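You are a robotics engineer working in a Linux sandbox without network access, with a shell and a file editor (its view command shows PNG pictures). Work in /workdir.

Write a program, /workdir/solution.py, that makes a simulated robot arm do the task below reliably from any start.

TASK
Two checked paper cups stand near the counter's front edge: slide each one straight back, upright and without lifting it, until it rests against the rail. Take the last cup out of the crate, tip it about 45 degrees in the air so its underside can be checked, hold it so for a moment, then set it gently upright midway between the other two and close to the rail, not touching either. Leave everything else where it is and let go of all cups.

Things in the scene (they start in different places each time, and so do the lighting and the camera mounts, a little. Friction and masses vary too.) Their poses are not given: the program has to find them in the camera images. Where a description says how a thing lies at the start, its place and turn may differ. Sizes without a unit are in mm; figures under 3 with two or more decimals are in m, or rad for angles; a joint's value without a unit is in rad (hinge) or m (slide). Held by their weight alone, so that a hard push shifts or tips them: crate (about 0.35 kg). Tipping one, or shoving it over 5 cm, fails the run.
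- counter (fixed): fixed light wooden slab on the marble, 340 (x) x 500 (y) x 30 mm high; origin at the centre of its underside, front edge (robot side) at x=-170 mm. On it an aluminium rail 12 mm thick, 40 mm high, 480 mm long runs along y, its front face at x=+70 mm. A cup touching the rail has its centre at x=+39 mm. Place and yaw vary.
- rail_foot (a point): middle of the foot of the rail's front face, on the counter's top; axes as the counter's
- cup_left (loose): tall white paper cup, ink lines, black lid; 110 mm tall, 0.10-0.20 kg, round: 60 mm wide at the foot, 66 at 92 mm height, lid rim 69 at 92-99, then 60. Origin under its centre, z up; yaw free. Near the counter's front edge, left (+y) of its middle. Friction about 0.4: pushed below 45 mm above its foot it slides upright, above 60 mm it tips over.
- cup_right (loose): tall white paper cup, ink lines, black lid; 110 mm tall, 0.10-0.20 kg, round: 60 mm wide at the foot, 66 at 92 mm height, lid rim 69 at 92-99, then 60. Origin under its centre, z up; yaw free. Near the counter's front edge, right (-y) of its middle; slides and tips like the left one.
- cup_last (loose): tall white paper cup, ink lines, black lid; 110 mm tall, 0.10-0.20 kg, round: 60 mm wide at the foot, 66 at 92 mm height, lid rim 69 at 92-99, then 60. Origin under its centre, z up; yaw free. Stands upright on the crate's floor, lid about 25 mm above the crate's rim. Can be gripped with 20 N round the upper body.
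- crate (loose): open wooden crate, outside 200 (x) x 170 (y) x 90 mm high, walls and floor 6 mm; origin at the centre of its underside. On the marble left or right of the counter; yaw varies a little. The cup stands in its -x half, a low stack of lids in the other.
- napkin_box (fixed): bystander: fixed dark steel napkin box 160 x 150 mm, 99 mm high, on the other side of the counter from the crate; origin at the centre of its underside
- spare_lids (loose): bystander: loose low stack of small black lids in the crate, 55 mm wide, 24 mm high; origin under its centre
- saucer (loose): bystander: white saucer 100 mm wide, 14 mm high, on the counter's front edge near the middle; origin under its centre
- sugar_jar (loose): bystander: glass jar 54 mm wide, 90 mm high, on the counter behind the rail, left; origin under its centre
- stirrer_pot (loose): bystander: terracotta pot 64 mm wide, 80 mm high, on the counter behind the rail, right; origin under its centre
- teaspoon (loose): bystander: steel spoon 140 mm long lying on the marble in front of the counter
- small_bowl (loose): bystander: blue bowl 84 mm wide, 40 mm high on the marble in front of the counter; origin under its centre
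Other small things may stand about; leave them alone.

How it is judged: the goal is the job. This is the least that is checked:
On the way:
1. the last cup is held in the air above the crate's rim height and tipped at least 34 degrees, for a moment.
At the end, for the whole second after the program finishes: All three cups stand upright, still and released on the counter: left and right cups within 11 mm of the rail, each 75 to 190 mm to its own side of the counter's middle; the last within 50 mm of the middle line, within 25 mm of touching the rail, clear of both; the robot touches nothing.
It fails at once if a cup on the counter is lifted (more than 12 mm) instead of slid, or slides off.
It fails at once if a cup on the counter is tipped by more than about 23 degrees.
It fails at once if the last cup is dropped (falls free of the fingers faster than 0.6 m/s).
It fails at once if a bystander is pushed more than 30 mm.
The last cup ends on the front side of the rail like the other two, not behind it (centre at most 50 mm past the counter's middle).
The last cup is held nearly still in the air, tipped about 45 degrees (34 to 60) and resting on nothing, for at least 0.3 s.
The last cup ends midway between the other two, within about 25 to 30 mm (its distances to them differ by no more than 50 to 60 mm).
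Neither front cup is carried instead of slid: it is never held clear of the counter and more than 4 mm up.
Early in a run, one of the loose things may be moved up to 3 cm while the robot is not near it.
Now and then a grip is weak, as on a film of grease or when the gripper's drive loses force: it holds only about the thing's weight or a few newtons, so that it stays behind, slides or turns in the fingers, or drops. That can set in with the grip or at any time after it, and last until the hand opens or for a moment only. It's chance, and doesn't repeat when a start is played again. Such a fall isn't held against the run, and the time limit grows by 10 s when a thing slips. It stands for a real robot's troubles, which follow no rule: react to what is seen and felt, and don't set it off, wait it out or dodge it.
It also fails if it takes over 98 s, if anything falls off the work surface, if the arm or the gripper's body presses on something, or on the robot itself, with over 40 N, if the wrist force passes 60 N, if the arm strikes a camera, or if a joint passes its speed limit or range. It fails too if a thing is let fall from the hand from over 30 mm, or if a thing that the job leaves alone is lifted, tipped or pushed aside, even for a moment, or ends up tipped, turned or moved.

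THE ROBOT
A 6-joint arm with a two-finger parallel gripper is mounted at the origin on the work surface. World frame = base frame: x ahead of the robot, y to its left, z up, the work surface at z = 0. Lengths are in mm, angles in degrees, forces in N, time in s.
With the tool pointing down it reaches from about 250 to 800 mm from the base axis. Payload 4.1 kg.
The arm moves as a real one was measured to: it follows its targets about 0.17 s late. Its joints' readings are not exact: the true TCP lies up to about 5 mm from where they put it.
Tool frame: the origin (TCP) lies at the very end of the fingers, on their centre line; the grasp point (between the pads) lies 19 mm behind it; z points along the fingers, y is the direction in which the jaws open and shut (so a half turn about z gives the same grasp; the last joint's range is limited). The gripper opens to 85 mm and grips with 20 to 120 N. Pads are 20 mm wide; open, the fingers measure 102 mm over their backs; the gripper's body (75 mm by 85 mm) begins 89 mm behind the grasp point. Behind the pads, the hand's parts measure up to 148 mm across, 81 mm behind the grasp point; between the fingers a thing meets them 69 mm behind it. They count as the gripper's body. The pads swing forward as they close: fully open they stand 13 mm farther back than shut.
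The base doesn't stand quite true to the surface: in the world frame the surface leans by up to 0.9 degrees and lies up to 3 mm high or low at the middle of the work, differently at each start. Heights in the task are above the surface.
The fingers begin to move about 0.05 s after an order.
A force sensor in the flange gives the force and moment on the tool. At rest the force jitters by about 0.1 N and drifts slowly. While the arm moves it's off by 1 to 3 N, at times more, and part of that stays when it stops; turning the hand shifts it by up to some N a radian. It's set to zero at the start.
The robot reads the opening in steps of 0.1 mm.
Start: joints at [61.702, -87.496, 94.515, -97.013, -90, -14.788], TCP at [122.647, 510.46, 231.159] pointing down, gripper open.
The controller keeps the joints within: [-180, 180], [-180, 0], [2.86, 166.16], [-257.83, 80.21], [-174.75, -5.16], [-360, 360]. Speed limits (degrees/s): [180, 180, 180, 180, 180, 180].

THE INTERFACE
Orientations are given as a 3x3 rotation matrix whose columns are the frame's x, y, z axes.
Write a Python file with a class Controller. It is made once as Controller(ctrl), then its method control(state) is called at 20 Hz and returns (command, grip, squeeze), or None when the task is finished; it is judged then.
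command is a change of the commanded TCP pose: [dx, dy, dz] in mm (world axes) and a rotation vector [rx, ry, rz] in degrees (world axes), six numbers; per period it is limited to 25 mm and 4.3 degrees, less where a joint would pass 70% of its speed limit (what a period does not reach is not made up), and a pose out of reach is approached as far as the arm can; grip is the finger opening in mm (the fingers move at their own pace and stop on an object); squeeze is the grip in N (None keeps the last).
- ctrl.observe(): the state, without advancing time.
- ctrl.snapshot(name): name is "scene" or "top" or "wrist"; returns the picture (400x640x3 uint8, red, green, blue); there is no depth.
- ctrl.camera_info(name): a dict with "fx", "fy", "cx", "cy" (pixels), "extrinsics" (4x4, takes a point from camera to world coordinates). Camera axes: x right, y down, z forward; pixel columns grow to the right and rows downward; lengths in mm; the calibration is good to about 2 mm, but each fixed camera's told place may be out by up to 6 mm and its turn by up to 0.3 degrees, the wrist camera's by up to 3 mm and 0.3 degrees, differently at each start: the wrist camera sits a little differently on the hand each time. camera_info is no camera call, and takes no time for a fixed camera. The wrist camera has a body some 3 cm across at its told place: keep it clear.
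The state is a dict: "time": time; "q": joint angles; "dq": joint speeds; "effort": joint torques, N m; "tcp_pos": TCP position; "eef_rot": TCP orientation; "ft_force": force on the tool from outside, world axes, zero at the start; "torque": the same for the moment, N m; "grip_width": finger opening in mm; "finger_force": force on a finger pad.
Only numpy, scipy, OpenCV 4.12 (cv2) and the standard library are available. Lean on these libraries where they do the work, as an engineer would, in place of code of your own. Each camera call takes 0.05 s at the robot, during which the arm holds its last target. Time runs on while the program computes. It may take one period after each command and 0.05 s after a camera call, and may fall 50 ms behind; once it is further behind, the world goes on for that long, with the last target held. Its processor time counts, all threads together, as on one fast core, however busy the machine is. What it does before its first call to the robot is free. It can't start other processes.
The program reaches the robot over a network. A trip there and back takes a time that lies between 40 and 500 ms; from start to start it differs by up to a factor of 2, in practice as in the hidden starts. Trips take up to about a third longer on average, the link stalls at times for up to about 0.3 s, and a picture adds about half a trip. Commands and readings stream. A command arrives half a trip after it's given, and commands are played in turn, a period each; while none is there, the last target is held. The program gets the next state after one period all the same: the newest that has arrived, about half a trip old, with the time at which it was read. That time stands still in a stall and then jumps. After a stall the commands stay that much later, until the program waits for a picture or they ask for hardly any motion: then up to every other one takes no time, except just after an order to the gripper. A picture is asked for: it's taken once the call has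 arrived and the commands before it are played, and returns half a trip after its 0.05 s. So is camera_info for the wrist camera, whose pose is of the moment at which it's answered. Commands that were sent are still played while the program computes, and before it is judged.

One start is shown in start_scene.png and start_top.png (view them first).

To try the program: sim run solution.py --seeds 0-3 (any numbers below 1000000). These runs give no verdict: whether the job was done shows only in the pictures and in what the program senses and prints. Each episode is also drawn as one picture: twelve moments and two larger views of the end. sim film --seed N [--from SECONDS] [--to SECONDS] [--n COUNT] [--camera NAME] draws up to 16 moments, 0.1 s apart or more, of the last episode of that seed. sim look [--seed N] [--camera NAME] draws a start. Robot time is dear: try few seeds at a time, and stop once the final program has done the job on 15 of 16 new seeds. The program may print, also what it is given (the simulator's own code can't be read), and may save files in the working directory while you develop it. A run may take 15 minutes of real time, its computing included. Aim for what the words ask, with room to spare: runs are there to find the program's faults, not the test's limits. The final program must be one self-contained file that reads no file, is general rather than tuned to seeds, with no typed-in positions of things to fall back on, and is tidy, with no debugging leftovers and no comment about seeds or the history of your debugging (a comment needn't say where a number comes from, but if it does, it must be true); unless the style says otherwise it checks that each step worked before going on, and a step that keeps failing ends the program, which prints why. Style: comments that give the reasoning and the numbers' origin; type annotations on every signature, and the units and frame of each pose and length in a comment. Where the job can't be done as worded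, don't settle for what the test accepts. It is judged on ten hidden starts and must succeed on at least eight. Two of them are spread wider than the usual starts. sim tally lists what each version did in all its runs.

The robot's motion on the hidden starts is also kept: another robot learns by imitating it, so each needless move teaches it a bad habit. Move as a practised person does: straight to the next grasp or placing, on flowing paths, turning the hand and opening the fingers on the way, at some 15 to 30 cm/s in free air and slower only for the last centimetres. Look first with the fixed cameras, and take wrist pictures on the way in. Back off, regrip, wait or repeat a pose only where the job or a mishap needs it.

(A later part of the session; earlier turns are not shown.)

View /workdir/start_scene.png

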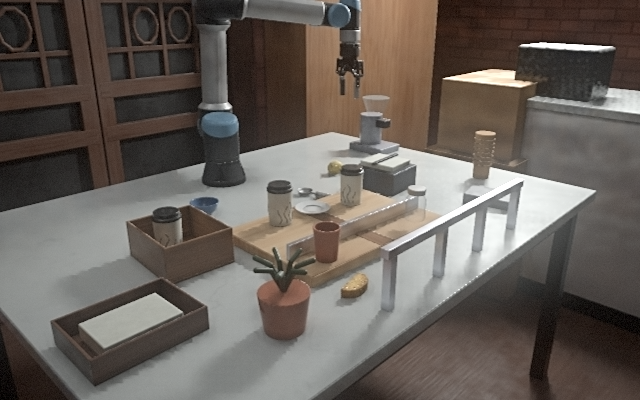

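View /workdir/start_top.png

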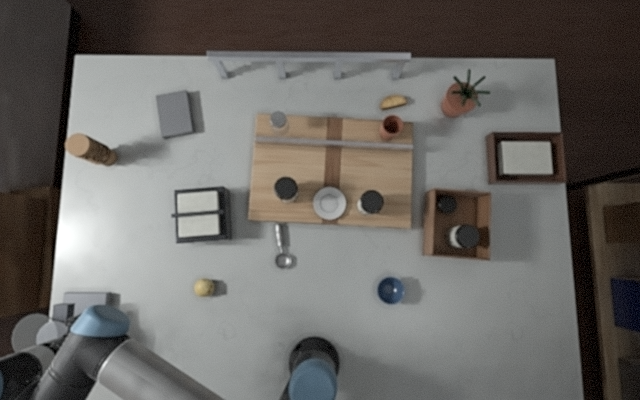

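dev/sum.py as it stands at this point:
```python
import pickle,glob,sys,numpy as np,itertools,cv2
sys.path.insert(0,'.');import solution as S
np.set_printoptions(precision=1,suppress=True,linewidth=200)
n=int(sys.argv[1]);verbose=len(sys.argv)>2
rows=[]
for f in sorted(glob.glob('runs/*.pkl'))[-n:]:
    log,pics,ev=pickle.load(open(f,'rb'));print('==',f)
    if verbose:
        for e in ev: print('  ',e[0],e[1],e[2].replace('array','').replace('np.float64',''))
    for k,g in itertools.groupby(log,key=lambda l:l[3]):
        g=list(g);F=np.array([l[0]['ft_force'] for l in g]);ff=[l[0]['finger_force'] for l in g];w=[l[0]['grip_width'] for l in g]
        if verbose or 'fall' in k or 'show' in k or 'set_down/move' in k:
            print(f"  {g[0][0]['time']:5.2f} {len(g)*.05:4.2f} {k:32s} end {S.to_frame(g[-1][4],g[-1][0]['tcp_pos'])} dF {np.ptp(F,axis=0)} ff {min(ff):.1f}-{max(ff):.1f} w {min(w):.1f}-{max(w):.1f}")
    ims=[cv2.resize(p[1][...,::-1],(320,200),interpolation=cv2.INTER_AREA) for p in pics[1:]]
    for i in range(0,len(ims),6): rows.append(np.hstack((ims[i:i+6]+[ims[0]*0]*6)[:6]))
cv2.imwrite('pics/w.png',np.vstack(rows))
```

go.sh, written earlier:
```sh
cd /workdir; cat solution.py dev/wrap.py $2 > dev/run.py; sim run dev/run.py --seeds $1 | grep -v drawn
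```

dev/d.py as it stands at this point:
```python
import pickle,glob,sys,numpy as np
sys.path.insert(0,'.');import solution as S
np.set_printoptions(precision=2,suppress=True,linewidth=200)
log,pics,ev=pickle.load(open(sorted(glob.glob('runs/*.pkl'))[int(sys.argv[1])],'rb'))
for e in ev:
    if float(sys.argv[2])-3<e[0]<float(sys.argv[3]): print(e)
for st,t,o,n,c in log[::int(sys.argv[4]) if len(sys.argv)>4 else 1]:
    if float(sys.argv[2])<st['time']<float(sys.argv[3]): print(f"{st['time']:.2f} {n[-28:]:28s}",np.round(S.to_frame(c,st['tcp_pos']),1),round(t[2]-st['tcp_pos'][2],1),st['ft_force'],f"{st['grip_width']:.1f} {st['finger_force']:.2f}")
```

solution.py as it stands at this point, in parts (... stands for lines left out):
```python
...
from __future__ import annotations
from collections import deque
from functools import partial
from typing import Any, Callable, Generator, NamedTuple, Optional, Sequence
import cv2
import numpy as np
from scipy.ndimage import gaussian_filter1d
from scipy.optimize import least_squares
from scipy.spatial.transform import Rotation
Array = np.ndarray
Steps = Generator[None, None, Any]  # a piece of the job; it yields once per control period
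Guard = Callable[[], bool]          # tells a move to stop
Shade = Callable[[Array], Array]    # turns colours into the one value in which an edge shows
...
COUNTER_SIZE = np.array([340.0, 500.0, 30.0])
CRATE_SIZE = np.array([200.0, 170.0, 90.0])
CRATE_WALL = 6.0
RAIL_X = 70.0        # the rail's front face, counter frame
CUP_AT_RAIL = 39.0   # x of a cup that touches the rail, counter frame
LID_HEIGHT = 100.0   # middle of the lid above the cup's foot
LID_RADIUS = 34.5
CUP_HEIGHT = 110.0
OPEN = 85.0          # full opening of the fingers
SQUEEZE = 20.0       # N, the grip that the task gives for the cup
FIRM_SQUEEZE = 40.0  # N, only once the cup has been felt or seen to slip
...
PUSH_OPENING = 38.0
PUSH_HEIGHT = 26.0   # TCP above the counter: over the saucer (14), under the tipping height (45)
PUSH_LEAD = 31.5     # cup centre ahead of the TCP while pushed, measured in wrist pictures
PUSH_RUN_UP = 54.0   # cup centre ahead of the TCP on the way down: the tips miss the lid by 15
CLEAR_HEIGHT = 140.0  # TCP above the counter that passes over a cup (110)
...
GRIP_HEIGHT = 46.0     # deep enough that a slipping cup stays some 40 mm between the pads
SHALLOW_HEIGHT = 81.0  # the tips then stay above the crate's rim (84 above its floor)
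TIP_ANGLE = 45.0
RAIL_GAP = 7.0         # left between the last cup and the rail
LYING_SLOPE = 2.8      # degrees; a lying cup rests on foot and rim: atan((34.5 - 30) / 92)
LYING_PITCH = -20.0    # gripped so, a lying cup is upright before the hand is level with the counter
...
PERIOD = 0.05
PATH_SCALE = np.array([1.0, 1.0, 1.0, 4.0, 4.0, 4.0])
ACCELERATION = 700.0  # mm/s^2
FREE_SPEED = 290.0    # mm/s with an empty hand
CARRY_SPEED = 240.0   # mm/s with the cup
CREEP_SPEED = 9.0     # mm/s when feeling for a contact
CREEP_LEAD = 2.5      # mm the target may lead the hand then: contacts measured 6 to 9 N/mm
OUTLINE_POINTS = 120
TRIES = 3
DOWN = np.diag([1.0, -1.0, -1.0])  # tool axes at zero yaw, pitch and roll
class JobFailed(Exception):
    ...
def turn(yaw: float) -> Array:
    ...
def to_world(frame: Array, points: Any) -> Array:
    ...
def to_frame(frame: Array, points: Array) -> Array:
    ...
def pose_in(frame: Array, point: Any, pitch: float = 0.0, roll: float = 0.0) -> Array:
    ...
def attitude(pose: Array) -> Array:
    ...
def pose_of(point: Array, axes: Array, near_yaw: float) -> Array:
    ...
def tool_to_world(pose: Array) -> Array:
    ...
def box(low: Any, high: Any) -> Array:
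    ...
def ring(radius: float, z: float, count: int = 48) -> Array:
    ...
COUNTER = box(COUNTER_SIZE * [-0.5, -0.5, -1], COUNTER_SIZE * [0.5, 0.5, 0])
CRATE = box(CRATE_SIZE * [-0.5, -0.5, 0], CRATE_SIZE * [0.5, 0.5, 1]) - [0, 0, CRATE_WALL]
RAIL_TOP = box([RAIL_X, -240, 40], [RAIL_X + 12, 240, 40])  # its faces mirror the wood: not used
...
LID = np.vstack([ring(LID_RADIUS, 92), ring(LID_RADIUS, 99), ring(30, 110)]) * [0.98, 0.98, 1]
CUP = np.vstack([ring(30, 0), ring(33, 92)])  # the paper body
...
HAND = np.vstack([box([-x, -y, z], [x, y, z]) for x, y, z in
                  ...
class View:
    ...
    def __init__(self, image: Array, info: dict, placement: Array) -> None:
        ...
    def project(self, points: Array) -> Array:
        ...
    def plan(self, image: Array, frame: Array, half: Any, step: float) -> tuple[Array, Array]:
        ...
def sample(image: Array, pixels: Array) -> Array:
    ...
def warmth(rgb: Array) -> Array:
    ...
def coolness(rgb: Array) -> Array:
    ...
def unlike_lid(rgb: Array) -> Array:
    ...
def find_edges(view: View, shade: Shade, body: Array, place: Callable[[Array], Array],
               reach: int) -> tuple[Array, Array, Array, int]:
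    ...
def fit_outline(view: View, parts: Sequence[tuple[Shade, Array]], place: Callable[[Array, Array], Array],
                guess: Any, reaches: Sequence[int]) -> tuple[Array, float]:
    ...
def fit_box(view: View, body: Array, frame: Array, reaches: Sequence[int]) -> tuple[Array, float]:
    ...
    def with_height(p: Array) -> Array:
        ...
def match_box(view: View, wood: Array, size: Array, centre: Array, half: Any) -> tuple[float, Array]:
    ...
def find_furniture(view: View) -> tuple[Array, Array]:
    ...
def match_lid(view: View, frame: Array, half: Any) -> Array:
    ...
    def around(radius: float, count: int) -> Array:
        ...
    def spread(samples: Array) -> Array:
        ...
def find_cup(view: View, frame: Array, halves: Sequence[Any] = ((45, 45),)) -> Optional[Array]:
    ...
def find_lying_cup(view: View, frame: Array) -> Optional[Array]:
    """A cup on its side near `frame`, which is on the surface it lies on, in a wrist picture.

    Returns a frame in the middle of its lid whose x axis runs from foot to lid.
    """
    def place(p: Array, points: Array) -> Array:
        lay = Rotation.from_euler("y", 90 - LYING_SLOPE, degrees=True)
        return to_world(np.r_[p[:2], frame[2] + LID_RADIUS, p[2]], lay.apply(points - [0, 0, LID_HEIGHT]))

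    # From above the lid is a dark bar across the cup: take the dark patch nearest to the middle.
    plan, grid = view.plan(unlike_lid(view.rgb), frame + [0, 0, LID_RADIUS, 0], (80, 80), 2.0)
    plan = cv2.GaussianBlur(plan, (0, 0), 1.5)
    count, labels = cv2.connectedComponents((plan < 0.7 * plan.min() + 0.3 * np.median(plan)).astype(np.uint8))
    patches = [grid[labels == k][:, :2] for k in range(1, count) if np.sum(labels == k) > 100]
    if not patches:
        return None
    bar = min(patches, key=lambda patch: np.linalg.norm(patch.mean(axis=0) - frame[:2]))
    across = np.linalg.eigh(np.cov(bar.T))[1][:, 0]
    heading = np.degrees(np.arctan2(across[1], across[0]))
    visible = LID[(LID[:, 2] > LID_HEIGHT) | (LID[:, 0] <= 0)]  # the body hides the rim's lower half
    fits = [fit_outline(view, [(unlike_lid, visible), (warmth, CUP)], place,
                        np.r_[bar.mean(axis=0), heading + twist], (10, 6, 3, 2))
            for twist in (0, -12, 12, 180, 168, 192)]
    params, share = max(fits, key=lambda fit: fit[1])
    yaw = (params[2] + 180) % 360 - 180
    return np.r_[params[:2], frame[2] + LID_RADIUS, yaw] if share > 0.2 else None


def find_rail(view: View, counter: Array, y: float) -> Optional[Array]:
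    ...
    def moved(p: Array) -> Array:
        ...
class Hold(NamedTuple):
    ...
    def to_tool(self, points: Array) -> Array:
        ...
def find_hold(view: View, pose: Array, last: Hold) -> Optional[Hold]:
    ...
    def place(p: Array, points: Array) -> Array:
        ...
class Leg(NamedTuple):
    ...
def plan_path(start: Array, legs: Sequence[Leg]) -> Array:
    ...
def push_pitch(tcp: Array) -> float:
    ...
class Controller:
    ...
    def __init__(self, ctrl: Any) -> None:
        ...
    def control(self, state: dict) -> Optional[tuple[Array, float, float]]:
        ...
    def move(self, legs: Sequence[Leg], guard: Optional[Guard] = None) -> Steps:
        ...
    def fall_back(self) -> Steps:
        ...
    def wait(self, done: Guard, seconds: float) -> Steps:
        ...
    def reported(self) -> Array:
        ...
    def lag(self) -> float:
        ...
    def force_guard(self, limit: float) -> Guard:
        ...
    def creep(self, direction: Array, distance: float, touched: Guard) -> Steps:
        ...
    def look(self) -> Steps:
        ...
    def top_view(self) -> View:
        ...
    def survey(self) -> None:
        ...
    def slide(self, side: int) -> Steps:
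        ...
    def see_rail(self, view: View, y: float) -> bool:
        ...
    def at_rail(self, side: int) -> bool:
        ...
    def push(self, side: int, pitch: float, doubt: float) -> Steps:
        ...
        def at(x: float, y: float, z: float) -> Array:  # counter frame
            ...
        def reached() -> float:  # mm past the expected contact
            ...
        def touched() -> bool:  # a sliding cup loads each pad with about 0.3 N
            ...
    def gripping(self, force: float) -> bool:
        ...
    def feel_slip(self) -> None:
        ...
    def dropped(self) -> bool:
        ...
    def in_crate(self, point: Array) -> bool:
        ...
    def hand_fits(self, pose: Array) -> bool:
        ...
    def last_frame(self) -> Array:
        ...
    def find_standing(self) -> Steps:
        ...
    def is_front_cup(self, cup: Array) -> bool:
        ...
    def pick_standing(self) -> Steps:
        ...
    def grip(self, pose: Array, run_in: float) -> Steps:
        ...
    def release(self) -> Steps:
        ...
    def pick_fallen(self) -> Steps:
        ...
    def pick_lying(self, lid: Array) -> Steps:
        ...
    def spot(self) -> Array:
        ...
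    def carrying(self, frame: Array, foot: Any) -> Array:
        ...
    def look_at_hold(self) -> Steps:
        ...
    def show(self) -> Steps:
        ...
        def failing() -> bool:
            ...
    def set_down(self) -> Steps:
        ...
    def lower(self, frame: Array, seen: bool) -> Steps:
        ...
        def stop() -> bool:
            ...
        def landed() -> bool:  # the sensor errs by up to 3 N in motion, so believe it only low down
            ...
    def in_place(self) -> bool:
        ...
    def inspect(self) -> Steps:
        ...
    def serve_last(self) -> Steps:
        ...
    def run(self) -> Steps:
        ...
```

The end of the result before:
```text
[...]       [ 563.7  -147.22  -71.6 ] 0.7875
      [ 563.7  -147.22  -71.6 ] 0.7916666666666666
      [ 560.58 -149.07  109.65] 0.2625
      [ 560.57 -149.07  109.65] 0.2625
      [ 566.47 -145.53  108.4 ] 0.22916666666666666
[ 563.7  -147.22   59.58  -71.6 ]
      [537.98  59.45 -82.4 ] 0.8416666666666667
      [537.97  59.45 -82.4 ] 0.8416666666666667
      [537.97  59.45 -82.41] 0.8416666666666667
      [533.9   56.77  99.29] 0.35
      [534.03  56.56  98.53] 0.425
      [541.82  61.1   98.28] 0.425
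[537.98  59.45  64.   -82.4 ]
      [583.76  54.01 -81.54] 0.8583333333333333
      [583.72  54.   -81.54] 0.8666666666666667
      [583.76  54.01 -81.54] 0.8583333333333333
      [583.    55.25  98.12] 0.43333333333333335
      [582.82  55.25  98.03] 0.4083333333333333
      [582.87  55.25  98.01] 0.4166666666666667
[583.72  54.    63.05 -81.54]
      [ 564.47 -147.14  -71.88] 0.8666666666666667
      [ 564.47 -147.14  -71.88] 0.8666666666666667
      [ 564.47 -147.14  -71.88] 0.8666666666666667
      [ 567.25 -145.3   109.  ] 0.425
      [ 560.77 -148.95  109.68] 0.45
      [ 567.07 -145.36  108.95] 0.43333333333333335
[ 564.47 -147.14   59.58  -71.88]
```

```bash
cd /workdir; sed -i 's/for twist in (0, -12, 12, 180, 168, 192)\]/for twist in (0, 180)]/; s/yaw\] if share > 0.2 else None/yaw] if share > 0.3 else None/' solution.py; (sh dev/go.sh 10 dev/fD.py; sh dev/go.sh 24-25 dev/fG.py) | grep -v " run$"; python3 dev/sum.py 3 v | grep -E "==|find_[hl]|fall_back|lower/" | cut -c1-150;  sim tally | tail -3
```

View /workdir/pics/w.png

```text
seed 10: ran (44.51 s, 0.28 s of it while the program computed)
  peaks (forces smoothed over 0.04 s; joint_speed as a share of its limit): {'wrist_N': 9.99, 'joint_speed': 0.7}
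  printed:
    The last cup slipped out of the fingers.
    The last cup has fallen near x = 544, y = -160.
    row [array([ 39.8, 145.9,   1.6]), array([33.9, -0.5,  1.2]), array([  39.2, -142.7,   -2. ])] True
    Done: three cups stand along the rail.
seed 24: ran (43.25 s, 0.16 s of it while the program computed)
  peaks (forces smoothed over 0.04 s; joint_speed as a share of its limit): {'wrist_N': 9.7, 'joint_speed': 0.69}
  printed:
    The last cup slipped out of the fingers.
    The last cup has fallen near x = 484, y = 152.
    row [array([ 37.3, 150.8,   2.4]), array([28. ,  6.9,  0.7]), array([  38. , -123.6,   -3.7])] True
    Done: three cups stand along the rail.
seed 25: ran (43.43 s, 0.18 s of it while the program computed)
  peaks (forces smoothed over 0.04 s; joint_speed as a share of its limit): {'wrist_N': 9.53, 'joint_speed': 0.7}
  printed:
    The last cup slipped out of the fingers.
    The last cup has fallen near x = 476, y = 224.
    row [array([ 39.3, 141.9,  -0.1]), array([34.9,  2.1,  1.3]), array([  39.4, -132.9,   -1. ])] True
    Done: three cups stand along the rail.
== runs/r1799219244.71.pkl
   18.37 find_hold None
   26.62 find_lying_cup ([ 557.7, -149.3,   59.6,  -74.6])
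   33.35 find_hold Hold(lid=([ 37.6,  -1.8, -33.6]), lean=(68.8452152293259))
   36.64 find_hold Hold(lid=([ 37.4,  -1.8, -33.4]), lean=(69.34076103380644))
   6.28 0.05 slide/push/creep/fall_back       end [  9.3 142.5  25.8] dF [0. 0. 0.] ff 1.4-1.4 w 38.0-38.0
  11.65 0.05 slide/push/creep/fall_back       end [   8.6 -143.5   25.8] dF [0. 0. 0.] ff 1.3-1.3 w 38.0-38.0
  36.64 0.85 serve_last/set_down/lower/move   end [50.1 -2.4 75.9] dF [1.3 1.5 1.7] ff 22.3-22.3 w 62.0-62.0
  37.66 0.75 serve_last/set_down/lower/creep  end [50.  -2.3 55.6] dF [1.7 1.4 1.2] ff 22.3-22.3 w 62.0-62.0
  38.41 0.05 serve_last/set_down/lower/creep/fall_back end [50.  -2.3 55.4] dF [0. 0. 0.] ff 22.3-22.3 w 62.0-62.0
  38.46 0.20 serve_last/set_down/lower/release/wait end [50.2 -2.4 55.1] dF [2.3 0.3 7. ] ff 0.0-22.2 w 62.0-64.5
== runs/r1799219311.26.pkl
   17.91 find_hold Hold(lid=([  0.4,  -2.3, -53.1]), lean=(-0.39626172179791164))
   26.95 find_lying_cup ([475.2, 150.3,  62.6,  80. ])
   37.02 find_hold Hold(lid=([ 35.4,  -1.8, -29.5]), lean=(65.91457434918468))
   6.44 0.05 slide/push/creep/fall_back       end [   2.  -124.9   26. ] dF [0. 0. 0.] ff 1.3-1.3 w 38.0-38.0
  11.40 0.05 slide/push/creep/fall_back       end [  3.6 137.3  26. ] dF [0. 0. 0.] ff 1.1-1.1 w 38.0-38.0
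  37.02 0.85 serve_last/set_down/lower/move   end [45.1  4.7 81.1] dF [1.9 1.3 1.1] ff 22.3-22.4 w 62.4-62.4
  38.08 0.70 serve_last/set_down/lower/creep  end [44.4  4.4 59.2] dF [0.8 0.8 2.4] ff 22.4-22.4 w 62.4-62.4
  38.78 0.05 serve_last/set_down/lower/creep/fall_back end [44.5  4.4 59. ] dF [0. 0. 0.] ff 22.5-22.5 w 62.4-62.4
  38.83 0.25 serve_last/set_down/lower/release/wait end [44.6  4.4 58.4] dF [ 2.9  0.5 10.1] ff 0.0-22.9 w 62.4-67.0
== runs/r1799219318.96.pkl
   18.18 find_hold Hold(lid=([  0.1,  -1.8, -52.8]), lean=(0.8681456273156014))
   26.32 find_lying_cup ([484.8, 218. ,  60.5,  47.9])
   35.31 find_hold Hold(lid=([ 34.7,  -2. , -33.1]), lean=(69.70221411082767))
   6.06 0.05 slide/push/creep/fall_back       end [  9.  138.6  25.8] dF [0. 0. 0.] ff 1.5-1.5 w 38.0-38.0
  11.62 0.05 slide/push/creep/fall_back       end [   8.1 -134.7   25.8] dF [0. 0. 0.] ff 1.1-1.1 w 38.0-38.0
  35.31 0.85 serve_last/set_down/lower/move   end [50.8 -0.  78.2] dF [1.4 1.4 2.2] ff 22.3-22.3 w 62.2-62.2
  36.28 0.90 serve_last/set_down/lower/creep  end [51.  -0.2 57.8] dF [1.5 1.2 3.7] ff 22.3-22.3 w 62.2-62.2
  37.23 0.05 serve_last/set_down/lower/creep/fall_back end [51.  -0.2 57.7] dF [0. 0. 0.] ff 22.2-22.2 w 62.2-62.2
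  37.28 0.25 serve_last/set_down/lower/release/wait end [51.2 -0.2 57.3] dF [3.1 0.4 9.4] ff 0.0-22.2 w 62.2-65.8
version 15, dev/run.py: 1 runs, on seeds 10; peak wrist force 10 N, highest fall 52 mm, largest shift of a thing to be left alone 0 mm
version 16, dev/run.py: 2 runs, on seeds 24-25; peak wrist force 10 N, highest fall 43 mm, largest shift of a thing to be left alone 16 mm
The program as it stands hasn't run.
```

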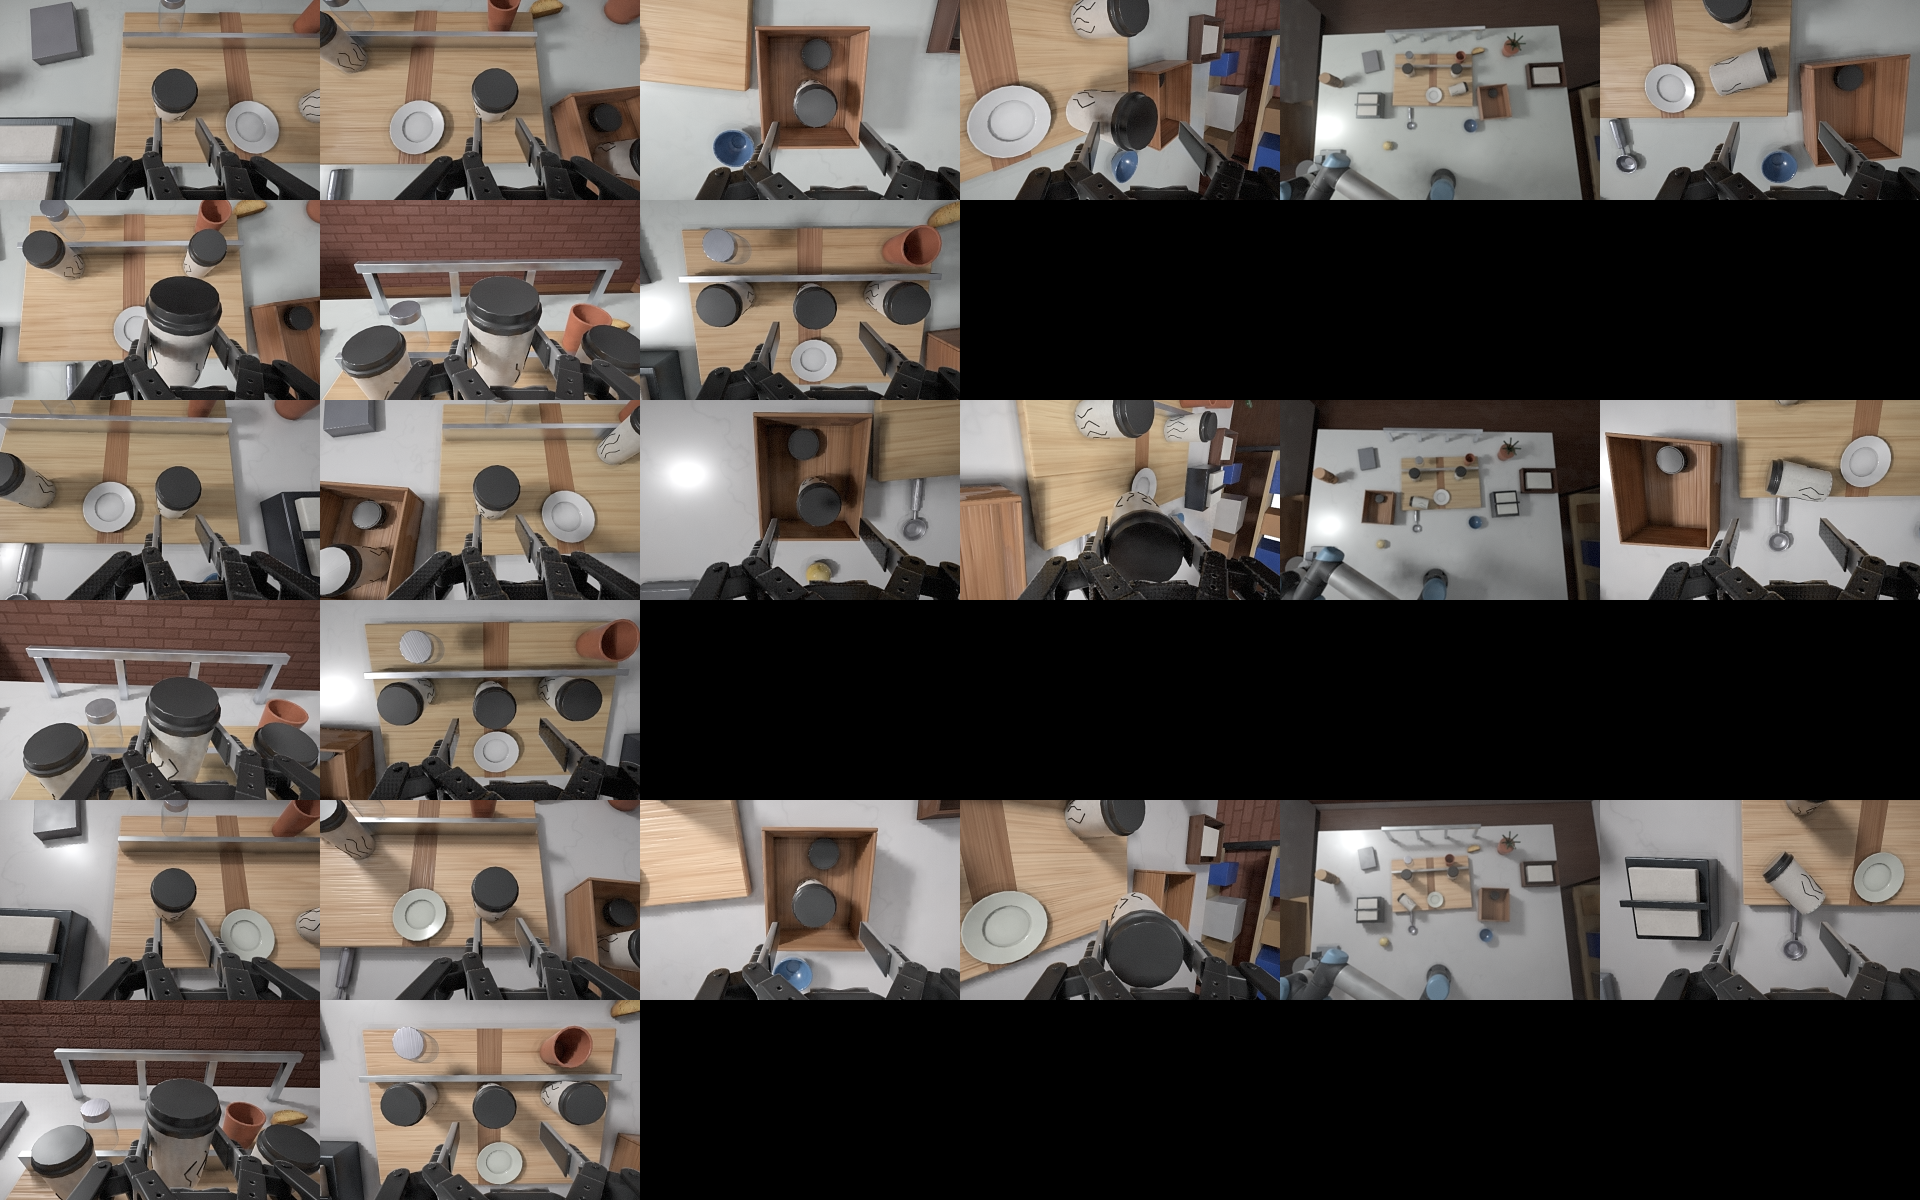

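```bash
cd /workdir; python3 - <<'E'
import pickle,glob,numpy as np
np.set_printoptions(precision=0,suppress=True,linewidth=200)
for f in sorted(glob.glob('runs/*.pkl'))[-3:]:
    log,_,_=pickle.load(open(f,'rb'))
    for st,t,o,n,c in [l for l in log if np.abs(l[0]['dq']).max()>95][::3]: print(round(st['time'],1),n,st['q'],st['dq'],t)
    print(np.min([l[0]['q'] for l in log],0),np.max([l[0]['q'] for l in log],0))
E
sed -n '1,75p;395,700p' solution.py
```

```text
40.0 serve_last/inspect/inspect/move [ -13.  -77.  139. -215.  -81.   -4.] [  4. -38. -19.  97.  -6.  -4.] [629.  46. 191.  -3.  46.   0.]
40.2 serve_last/inspect/inspect/move [ -12.  -83.  135. -198.  -83.   -5.] [  5. -31. -35. 120.  -9.  -4.] [635.  46. 193.  -3.  35.   0.]
40.4 serve_last/inspect/inspect/move [ -11.  -86.  129. -180.  -84.   -5.] [  6. -14. -50. 125. -10.  -2.] [641.  46. 195.  -3.  24.   0.]
40.5 serve_last/inspect/inspect/move [ -10.  -87.  120. -160.  -86.   -6.] [  6.   7. -65. 126. -10.  -1.] [647.  46. 197.  -3.  14.   0.]
40.7 serve_last/inspect/inspect/move [  -9.  -84.  109. -142.  -87.   -6.] [  5.  25. -76. 121.  -9.   1.] [651.  46. 199.  -3.   5.   0.]
40.8 serve_last/inspect/inspect/move [  -9.  -80.   97. -125.  -88.   -5.] [  4.  33. -73. 102.  -7.   2.] [654.  46. 200.  -3.   1.   0.]
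[ -50. -112.   80. -245. -135.  -54.] [ 62. -49. 146. -83. -73.  40.]
40.5 serve_last/inspect/inspect/move [ -28.  -86.  143. -204.  -64.  -16.] [ 12. -34. -25.  96. -20.  -9.] [607. -14. 196.   2.  42.   0.]
40.6 serve_last/inspect/inspect/move [ -26.  -90.  138. -188.  -68.  -17.] [ 17. -23. -44. 119. -30.  -8.] [613. -14. 198.   2.  31.   0.]
40.8 serve_last/inspect/inspect/move [ -23.  -92.  130. -169.  -73.  -18.] [ 19.  -2. -61. 124. -33.  -4.] [620. -13. 200.   2.  21.   0.]
40.9 serve_last/inspect/inspect/move [ -20.  -91.  120. -151.  -78.  -18.] [ 18.  18. -71. 118. -31.   1.] [627. -13. 201.   2.  10.   0.]
41.1 serve_last/inspect/inspect/move [ -18.  -87.  109. -134.  -82.  -18.] [ 16.  33. -78. 111. -27.   5.] [631. -12. 203.   2.   3.   0.]
[ -51. -131.   82. -237. -130.  -70.] [ 62. -55. 151. -87. -52.  32.]
38.9 serve_last/inspect/inspect/move [ -21.  -82.  147. -219.  -69.  -10.] [  8. -46. -18. 100. -14.  -9.] [587.  36. 192.   2.  46.  -0.]
39.1 serve_last/inspect/inspect/move [ -20.  -88.  144. -202.  -72.  -11.] [ 12. -38. -33. 120. -20.  -8.] [592.  36. 194.   2.  35.  -0.]
39.2 serve_last/inspect/inspect/move [ -18.  -92.  137. -184.  -75.  -12.] [ 14. -19. -49. 125. -23.  -5.] [598.  37. 196.   2.  24.  -0.]
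39.4 serve_last/inspect/inspect/move [ -16.  -94.  129. -165.  -79.  -13.] [ 14.   3. -63. 125. -24.  -1.] [604.  37. 198.   2.  14.  -0.]
39.5 serve_last/inspect/inspect/move [ -14.  -92.  119. -147.  -82.  -13.] [ 13.  22. -73. 118. -22.   2.] [608.  37. 200.   2.   5.  -0.]
39.7 serve_last/inspect/inspect/move [ -12.  -87.  108. -130.  -85.  -12.] [ 11.  34. -74. 104. -18.   4.] [611.  38. 201.   2.   1.  -0.]
[ -54. -117.   86. -251. -135.  -50.] [ 62. -50. 154. -81. -64.  10.]
"""Slide two cups back to the rail, then show the third cup's underside and set it between them.

Units are mm, degrees, N and s throughout. Three kinds of placement occur:
  point  [x, y, z]                     world frame unless a comment says otherwise
  frame  [x, y, z, yaw]                an upright frame in the world: the middle of the counter's
                                       top or of the crate's floor, axes as the task gives them
  pose   [x, y, z, yaw, pitch, roll]   the TCP in the world; with all angles zero the fingers point
                                       down, the jaws close along y and the wrist camera is ahead
A cup's position is the point under its centre. The fixed top camera gives the layout to about a
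centimetre, a wrist picture on each way in corrects it, and touch ends each push and set-down.
"""
from __future__ import annotations

from collections import deque
from functools import partial
from typing import Any, Callable, Generator, NamedTuple, Optional, Sequence

import cv2
import numpy as np
from scipy.ndimage import gaussian_filter1d
from scipy.optimize import least_squares
from scipy.spatial.transform import Rotation

Array = np.ndarray
Steps = Generator[None, None, Any]  # a piece of the job; it yields once per control period
Guard = Callable[[], bool]          # tells a move to stop
Shade = Callable[[Array], Array]    # turns colours into the one value in which an edge shows

# Sizes from the task, in mm.
COUNTER_SIZE = np.array([340.0, 500.0, 30.0])
CRATE_SIZE = np.array([200.0, 170.0, 90.0])
CRATE_WALL = 6.0
RAIL_X = 70.0        # the rail's front face, counter frame
CUP_AT_RAIL = 39.0   # x of a cup that touches the rail, counter frame
LID_HEIGHT = 100.0   # middle of the lid above the cup's foot
LID_RADIUS = 34.5
CUP_HEIGHT = 110.0
OPEN = 85.0          # full opening of the fingers
SQUEEZE = 20.0       # N, the grip that the task gives for the cup
FIRM_SQUEEZE = 40.0  # N, only once the cup has been felt or seen to slip

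# Pushing. Two fingertips a little apart cradle the round cup, so that it cannot veer off.
PUSH_OPENING = 38.0
PUSH_HEIGHT = 26.0   # TCP above the counter: over the saucer (14), under the tipping height (45)
PUSH_LEAD = 31.5     # cup centre ahead of the TCP while pushed, measured in wrist pictures
PUSH_RUN_UP = 54.0   # cup centre ahead of the TCP on the way down: the tips miss the lid by 15
CLEAR_HEIGHT = 140.0  # TCP above the counter that passes over a cup (110)

# Carrying. Heights are those of the TCP above the cup's foot.
GRIP_HEIGHT = 46.0     # deep enough that a slipping cup stays some 40 mm between the pads
SHALLOW_HEIGHT = 81.0  # the tips then stay above the crate's rim (84 above its floor)
TIP_ANGLE = 45.0
RAIL_GAP = 7.0         # left between the last cup and the rail
LYING_SLOPE = 2.8      # degrees; a lying cup rests on foot and rim: atan((34.5 - 30) / 92)
LYING_PITCH = -20.0    # gripped so, a lying cup is upright before the hand is level with the counter

# Motion. A degree of turn counts as 4 mm of path, which keeps turns within the per-period limit.
PERIOD = 0.05
PATH_SCALE = np.array([1.0, 1.0, 1.0, 4.0, 4.0, 4.0])
ACCELERATION = 700.0  # mm/s^2
FREE_SPEED = 290.0    # mm/s with an empty hand
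CARRY_SPEED = 240.0   # mm/s with the cup
CREEP_SPEED = 9.0     # mm/s when feeling for a contact
CREEP_LEAD = 2.5      # mm the target may lead the hand then: contacts measured 6 to 9 N/mm

OUTLINE_POINTS = 120
TRIES = 3

DOWN = np.diag([1.0, -1.0, -1.0])  # tool axes at zero yaw, pitch and roll


class JobFailed(Exception):
    """A step cannot be made to work."""




# ---------------------------------------------------------------------------------- planning

class Leg(NamedTuple):
    """A straight piece of a path."""
    pose: Array         # where it ends
    speed: float        # mm/s
    blend: float = 0.0  # mm before its end at which it starts to curve into the next leg


def plan_path(start: Array, legs: Sequence[Leg]) -> Array:
    """One pose per period along the legs, from rest to rest, with rounded corners."""
    corners = np.array([start] + [leg.pose for leg in legs]) * PATH_SCALE
    lengths = np.maximum(np.linalg.norm(np.diff(corners, axis=0), axis=1), 1e-6)
    points, limits = [corners[0]], [0.0]
    for i, leg in enumerate(legs):
        corner, last = corners[i + 1], i == len(legs) - 1
        cut = 0.0 if last else min(leg.blend, np.linalg.norm(corner - points[-1]), 0.7 * lengths[i + 1])
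        enter = corner + (corners[i] - corner) * cut / lengths[i]
        line = np.linspace(points[-1], enter, int(np.linalg.norm(enter - points[-1])) + 3)[1:]
        points.extend(line)
        limits.extend([leg.speed] * len(line))
        if cut > 0:
            leave = corner + (corners[i + 2] - corner) * cut / lengths[i + 1]
            u = np.linspace(0, 1, int(2 * cut) + 3)[1:, None]
            points.extend((1 - u) ** 2 * enter + 2 * u * (1 - u) * corner + u ** 2 * leave)
            limits.extend(leg.speed + (legs[i + 1].speed - leg.speed) * u[:, 0])
    distinct = np.r_[True, np.linalg.norm(np.diff(points, axis=0), axis=1) > 1e-3]
    path, limit = np.array(points)[distinct], np.array(limits)[distinct]
    if len(path) < 3:
        return corners[-1:] / PATH_SCALE

    # The same acceleration bounds the speed in bends, after the start and before each slow part.
    steps = np.linalg.norm(np.diff(path, axis=0), axis=1)
    headings = np.diff(path, axis=0) / steps[:, None]
    bend = 2 * np.linalg.norm(np.diff(headings, axis=0), axis=1) / (steps[1:] + steps[:-1])
    limit[1:-1] = np.minimum(limit[1:-1], np.sqrt(ACCELERATION / (bend + 1e-9)))
    limit[-1] = 0.0
    gain = 2 * ACCELERATION * np.r_[0, np.cumsum(steps)]
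    speeding_up = np.minimum.accumulate(limit ** 2 - gain) + gain
    slowing_down = np.minimum.accumulate((limit ** 2 + gain)[::-1])[::-1] - gain
    speed = np.sqrt(np.maximum(np.minimum(speeding_up, slowing_down), 0))
    times = np.r_[0, np.cumsum(2 * steps / (speed[1:] + speed[:-1]))]
    ticks = np.linspace(0, times[-1], int(np.ceil(times[-1] / PERIOD)) + 1)[1:]
    return np.array([np.interp(ticks, times, axis) for axis in path.T]).T / PATH_SCALE


def push_pitch(tcp: Array) -> float:
    """Hand pitch for a push that starts at world point `tcp`.

    From 22 degrees on the knuckles clear the lid, and 31 shows the camera the rail. Near the base
    less is used, to keep the wrist (308 mm behind the TCP) 215 mm from the base axis and the
    elbow short of its limit.
    """
    room = np.clip((np.hypot(tcp[0], tcp[1]) - 215) / 308, 0, 1)
    return float(np.clip(np.degrees(np.arcsin(room)), 22, 31))


# --------------------------------------------------------------------------------------- job

class Controller:
    """Runs the job as a generator that sets the target pose and the opening once per period."""

    def __init__(self, ctrl: Any) -> None:
        cv2.setNumThreads(1)
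        self.ctrl = ctrl
        self.state: dict = ctrl.observe()
        # The start pose, which is clear of the top camera's view.
        self.home = pose_of(self.state["tcp_pos"], self.state["eef_rot"], 0.0)
        self.target = self.home.copy()  # the pose that the job asks for
        self.sent = self.home.copy()    # the pose that the commands so far add up to
        self.opening = OPEN
        self.squeeze = SQUEEZE
        self.forces: deque[Array] = deque(maxlen=8)  # latest wrist forces, world axes
        self.way_out: list[Leg] = []  # leaves the last contact; the next move starts with it
        self.wrist_info: dict = ctrl.camera_info("wrist")
        # Takes wrist camera points to the tool frame, mm.
        self.wrist_mount = np.linalg.inv(tool_to_world(self.home)) @ self.wrist_info["extrinsics"]

        self.first_view = self.top_view()
        self.counter = np.zeros(4)  # frame
        self.crate = np.zeros(4)    # frame
        self.cups: dict[int, Array] = {}  # positions by side: 1 left, -1 right, 0 the last cup
        self.hold = Hold(np.zeros(3), 0.0)
        self.lift_off = np.inf  # world z of the TCP above which the gripped cup hangs free
        self.held_width: Optional[float] = None  # the opening at that moment
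        self.job = self.run()

    def control(self, state: dict) -> Optional[tuple[Array, float, float]]:
        """The command for one period, or None when the job is over."""
        self.state = state
        self.forces.append(state["ft_force"])
        self.feel_slip()
        try:
            next(self.job)
        except StopIteration:
            return None
        except JobFailed as reason:
            print(f"Stopped: {reason}.")
            return None
        rotation = Rotation.from_matrix(attitude(self.target) @ attitude(self.sent).T)
        command = np.r_[self.target[:3] - self.sent[:3], rotation.as_rotvec(degrees=True)]
        self.sent = self.target.copy()
        return command, self.opening, self.squeeze

    # -- moving and sensing

    def move(self, legs: Sequence[Leg], guard: Optional[Guard] = None) -> Steps:
        """Follow the way out and then `legs`; returns False if the guard stopped the move."""
        legs, self.way_out = [*self.way_out, *legs], []
        for pose in plan_path(self.target, legs):
            if guard is not None and guard():
                return False
            self.target = pose
            yield
        return True

    def fall_back(self) -> Steps:
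        """Take the target, which runs ahead, back to where the hand was last reported."""
        periods = int(self.lag() / (FREE_SPEED * PERIOD)) + 1
        for pose in np.linspace(self.target, self.reported(), periods + 1)[1:]:
            self.target = pose
            yield

    def wait(self, done: Guard, seconds: float) -> Steps:
        """Hold the target until `done`; returns False if that takes too long."""
        for _ in range(round(seconds / PERIOD)):
            if done():
                return True
            yield
        return done()

    def reported(self) -> Array:
        """The hand's pose in the latest state."""
        return pose_of(self.state["tcp_pos"], self.state["eef_rot"], self.target[3])

    def lag(self) -> float:
        """How far the reported hand is behind its target, mm of path."""
        return float(np.linalg.norm((self.target - self.reported()) * PATH_SCALE))

    def force_guard(self, limit: float) -> Guard:
        """Trips when the wrist force has changed by `limit` (N); its zero drifts, so from now."""
        rest = np.median(self.forces, axis=0)
        return lambda: bool(np.linalg.norm(self.state["ft_force"] - rest) > limit)

    def creep(self, direction: Array, distance: float, touched: Guard) -> Steps:
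        """Feel along a world direction for up to `distance` mm; returns whether it touched."""
        end = self.target[:3] @ direction + distance
        for _ in range(round((distance / CREEP_SPEED + 3) / PERIOD)):
            if touched():
                yield from self.fall_back()
                return True
            at, hand = self.target[:3] @ direction, self.state["tcp_pos"] @ direction
            if hand > end - 0.5:
                break
            step = np.clip(min(hand + CREEP_LEAD, end) - at, 0, CREEP_SPEED * PERIOD)
            self.target = self.target + np.r_[direction * step, 0, 0, 0]
            yield
        return False

    def look(self) -> Steps:
        """Take a wrist picture as the hand arrives; returns the view and the pose it was taken at."""
        if not (yield from self.wait(lambda: self.lag() < 7, 2.0)):
            # The arm did not get all the way, and what it missed is not made up.
            self.target = self.reported()
            self.sent = self.target.copy()
        before = self.reported()
        image = self.ctrl.snapshot("wrist")
        self.state = self.ctrl.observe()
        # The picture falls between the two readings, by when most of the lag has died away.
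        pose = 0.3 * before + 0.7 * self.reported()
        return View(image, self.wrist_info, tool_to_world(pose) @ self.wrist_mount), pose

    def top_view(self) -> View:
        """A picture from the top camera."""
        info = self.ctrl.camera_info("top")
        return View(self.ctrl.snapshot("top"), info, info["extrinsics"])

    def survey(self) -> None:
        """Find the counter, the crate and the three cups in the first top picture."""
        self.counter, self.crate = find_furniture(self.first_view)
        # Each front cup is sought in its own half, in front of the rail; the last within the walls.
        for side in (1, -1):
            middle = to_world(self.counter, [-55, side * 140, 0])
            self.cups[side] = match_lid(self.first_view, np.r_[middle, self.counter[3]], (105, 85))
        middle = to_world(self.crate, [-20, 0, 0])
        self.cups[0] = match_lid(self.first_view, np.r_[middle, self.crate[3]], (50, 50))

    # -- the front cups

    def slide(self, side: int) -> Steps:
        """Push one front cup straight back until it is felt, or seen, to be against the rail."""
        misses = 0
        for _ in range(TRIES):
            x, y, _ = to_frame(self.counter, self.cups[side])
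            above = [x - PUSH_RUN_UP, y, CLEAR_HEIGHT + 40 * misses]  # a miss calls for a wider view
            pitch = push_pitch(to_world(self.counter, above))
            self.opening = PUSH_OPENING
            yield from self.move([Leg(pose_in(self.counter, above, pitch), FREE_SPEED)])
            view, _ = yield from self.look()
            cup = find_cup(view, np.r_[self.cups[side], self.counter[3]], ((45, 45), (120, 70)))
            if cup is None:
                misses += 1
                continue
            self.cups[side], self.counter[2] = cup, cup[2]
            rail_seen = self.see_rail(view, y)
            if rail_seen and self.at_rail(side):
                return
            # The rail is known to about 4 mm from the wrist picture, 10 from the top one.
            if (yield from self.push(side, pitch, 4.0 if rail_seen else 10.0)):
                return
        raise JobFailed(f"the {'left' if side > 0 else 'right'} cup could not be brought to the rail")

    def see_rail(self, view: View, y: float) -> bool:
        """Correct the counter's frame by the rail near `y` (counter frame), if it shows."""
        refined = find_rail(view, self.counter, y)
        if refined is not None:
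            self.counter = refined
        return refined is not None

    def at_rail(self, side: int) -> bool:
        """Whether a front cup, as last seen, stands against the rail; pictures scatter by 1 to 2 mm."""
        return bool(to_frame(self.counter, self.cups[side])[0] > CUP_AT_RAIL - 4)

    def push(self, side: int, pitch: float, doubt: float) -> Steps:
        """Swoop down behind the cup and push; returns whether it stopped within `doubt` mm or so
        of where the rail should be."""
        def at(x: float, y: float, z: float) -> Array:  # counter frame
            return pose_in(self.counter, [x, y, z], pitch)

        x, y, _ = to_frame(self.counter, self.cups[side])
        end_x = CUP_AT_RAIL - PUSH_LEAD
        end_y = side * np.clip(side * y, 90, 178)  # straight back, unless that ends out of bounds
        legs = [Leg(at(x - PUSH_RUN_UP, y, PUSH_HEIGHT), 220, 20),
                Leg(at(min(x - PUSH_LEAD + 3, end_x - doubt), y, PUSH_HEIGHT), 70),
                Leg(at(end_x - doubt, end_y, PUSH_HEIGHT), 120)]
        if to_frame(self.counter, self.target[:3])[0] > x - PUSH_RUN_UP + 10:
            legs.insert(0, Leg(at(x - PUSH_RUN_UP, y, CLEAR_HEIGHT - 15), 220, 20))

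        def reached() -> float:  # mm past the expected contact
            return float(to_frame(self.counter, self.state["tcp_pos"])[0] - end_x)

        def touched() -> bool:  # a sliding cup loads each pad with about 0.3 N
            return blocked() or (reached() > -doubt - 8 and self.state["finger_force"] > 1.0)

        blocked = self.force_guard(8.0)
        if (yield from self.move(legs, touched)):
            stopped = yield from self.creep(turn(self.counter[3])[:, 0], 2 * doubt + 4, touched)
        else:
            stopped = True
            yield from self.fall_back()
        done = stopped and reached() > -doubt - 4
        hand_x, hand_y, hand_z = to_frame(self.counter, self.target[:3])
        if hand_x + PUSH_LEAD > x:
            self.cups[side] = to_world(self.counter, [hand_x + PUSH_LEAD, hand_y, 0])
        self.way_out = [Leg(at(hand_x - 25, hand_y, hand_z + 8), 200, 18),
                        Leg(at(hand_x - 65, hand_y, CLEAR_HEIGHT + 5), FREE_SPEED, 70)]
        return done

    # -- gripping the last cup

    def gripping(self, force: float) -> bool:
        """Whether the fingers press with `force` (N) on something as wide as the cup (60 to 69 mm)."""
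        return 57 < self.state["grip_width"] < 73 and self.state["finger_force"] > force

    def feel_slip(self) -> None:
        """Squeeze harder when the opening changes: on a cup that hangs still it keeps to 0.1 mm."""
        if self.held_width is not None:
            if abs(self.state["grip_width"] - self.held_width) > 0.25:
                self.squeeze = FIRM_SQUEEZE
        elif self.state["tcp_pos"][2] > self.lift_off:
            self.held_width = self.state["grip_width"]

    def dropped(self) -> bool:
        """Whether the fingers have closed on nothing."""
        return self.state["grip_width"] < 57

    def in_crate(self, point: Array) -> bool:
        """Whether a world point lies over the crate."""
        return bool(np.all(np.abs(to_frame(self.crate, point)[:2]) < CRATE_SIZE[:2] / 2))

    def hand_fits(self, pose: Array) -> bool:
        """Whether the open hand at `pose` misses the crate's walls, the rail and the front cups by 4 mm."""
        hand = HAND @ attitude(pose).T + pose[:3]
        in_crate = to_frame(self.crate, hand)
        past_wall = (np.abs(in_crate[:, :2]) - CRATE_SIZE[:2] / 2).max(axis=1)
        on_wall = (past_wall > -CRATE_WALL - 4) & (past_wall < 4) & (in_crate[:, 2] < CRATE_SIZE[2] - 2)
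        x, y, z = to_frame(self.counter, hand).T
        on_rail = (np.abs(x - RAIL_X - 6) < 10) & (np.abs(y) < 244) & (z < 44)
        to_cups = np.min([np.linalg.norm((hand - self.cups[side])[:, :2], axis=1) for side in (1, -1)], axis=0)
        return not np.any(on_wall | on_rail | ((to_cups < LID_RADIUS + 4) & (z < CUP_HEIGHT + 4)))

    def last_frame(self) -> Array:
        """The frame at the last cup's foot, square to the crate or else to the counter."""
        return np.r_[self.cups[0], (self.crate if self.in_crate(self.cups[0]) else self.counter)[3]]

    def find_standing(self) -> Steps:
        """Go over the last cup, where it is thought to stand, and look; returns whether it does."""
        self.opening = OPEN
        frame = self.last_frame()
        height = max(170, self.counter[2] + CLEAR_HEIGHT - frame[2])
        yield from self.move([Leg(pose_in(frame, [0, 0, height]), FREE_SPEED)])
        view, _ = yield from self.look()
        cup = find_cup(view, frame, ((45, 45), (75, 60)))
        if cup is None or self.is_front_cup(cup):
```

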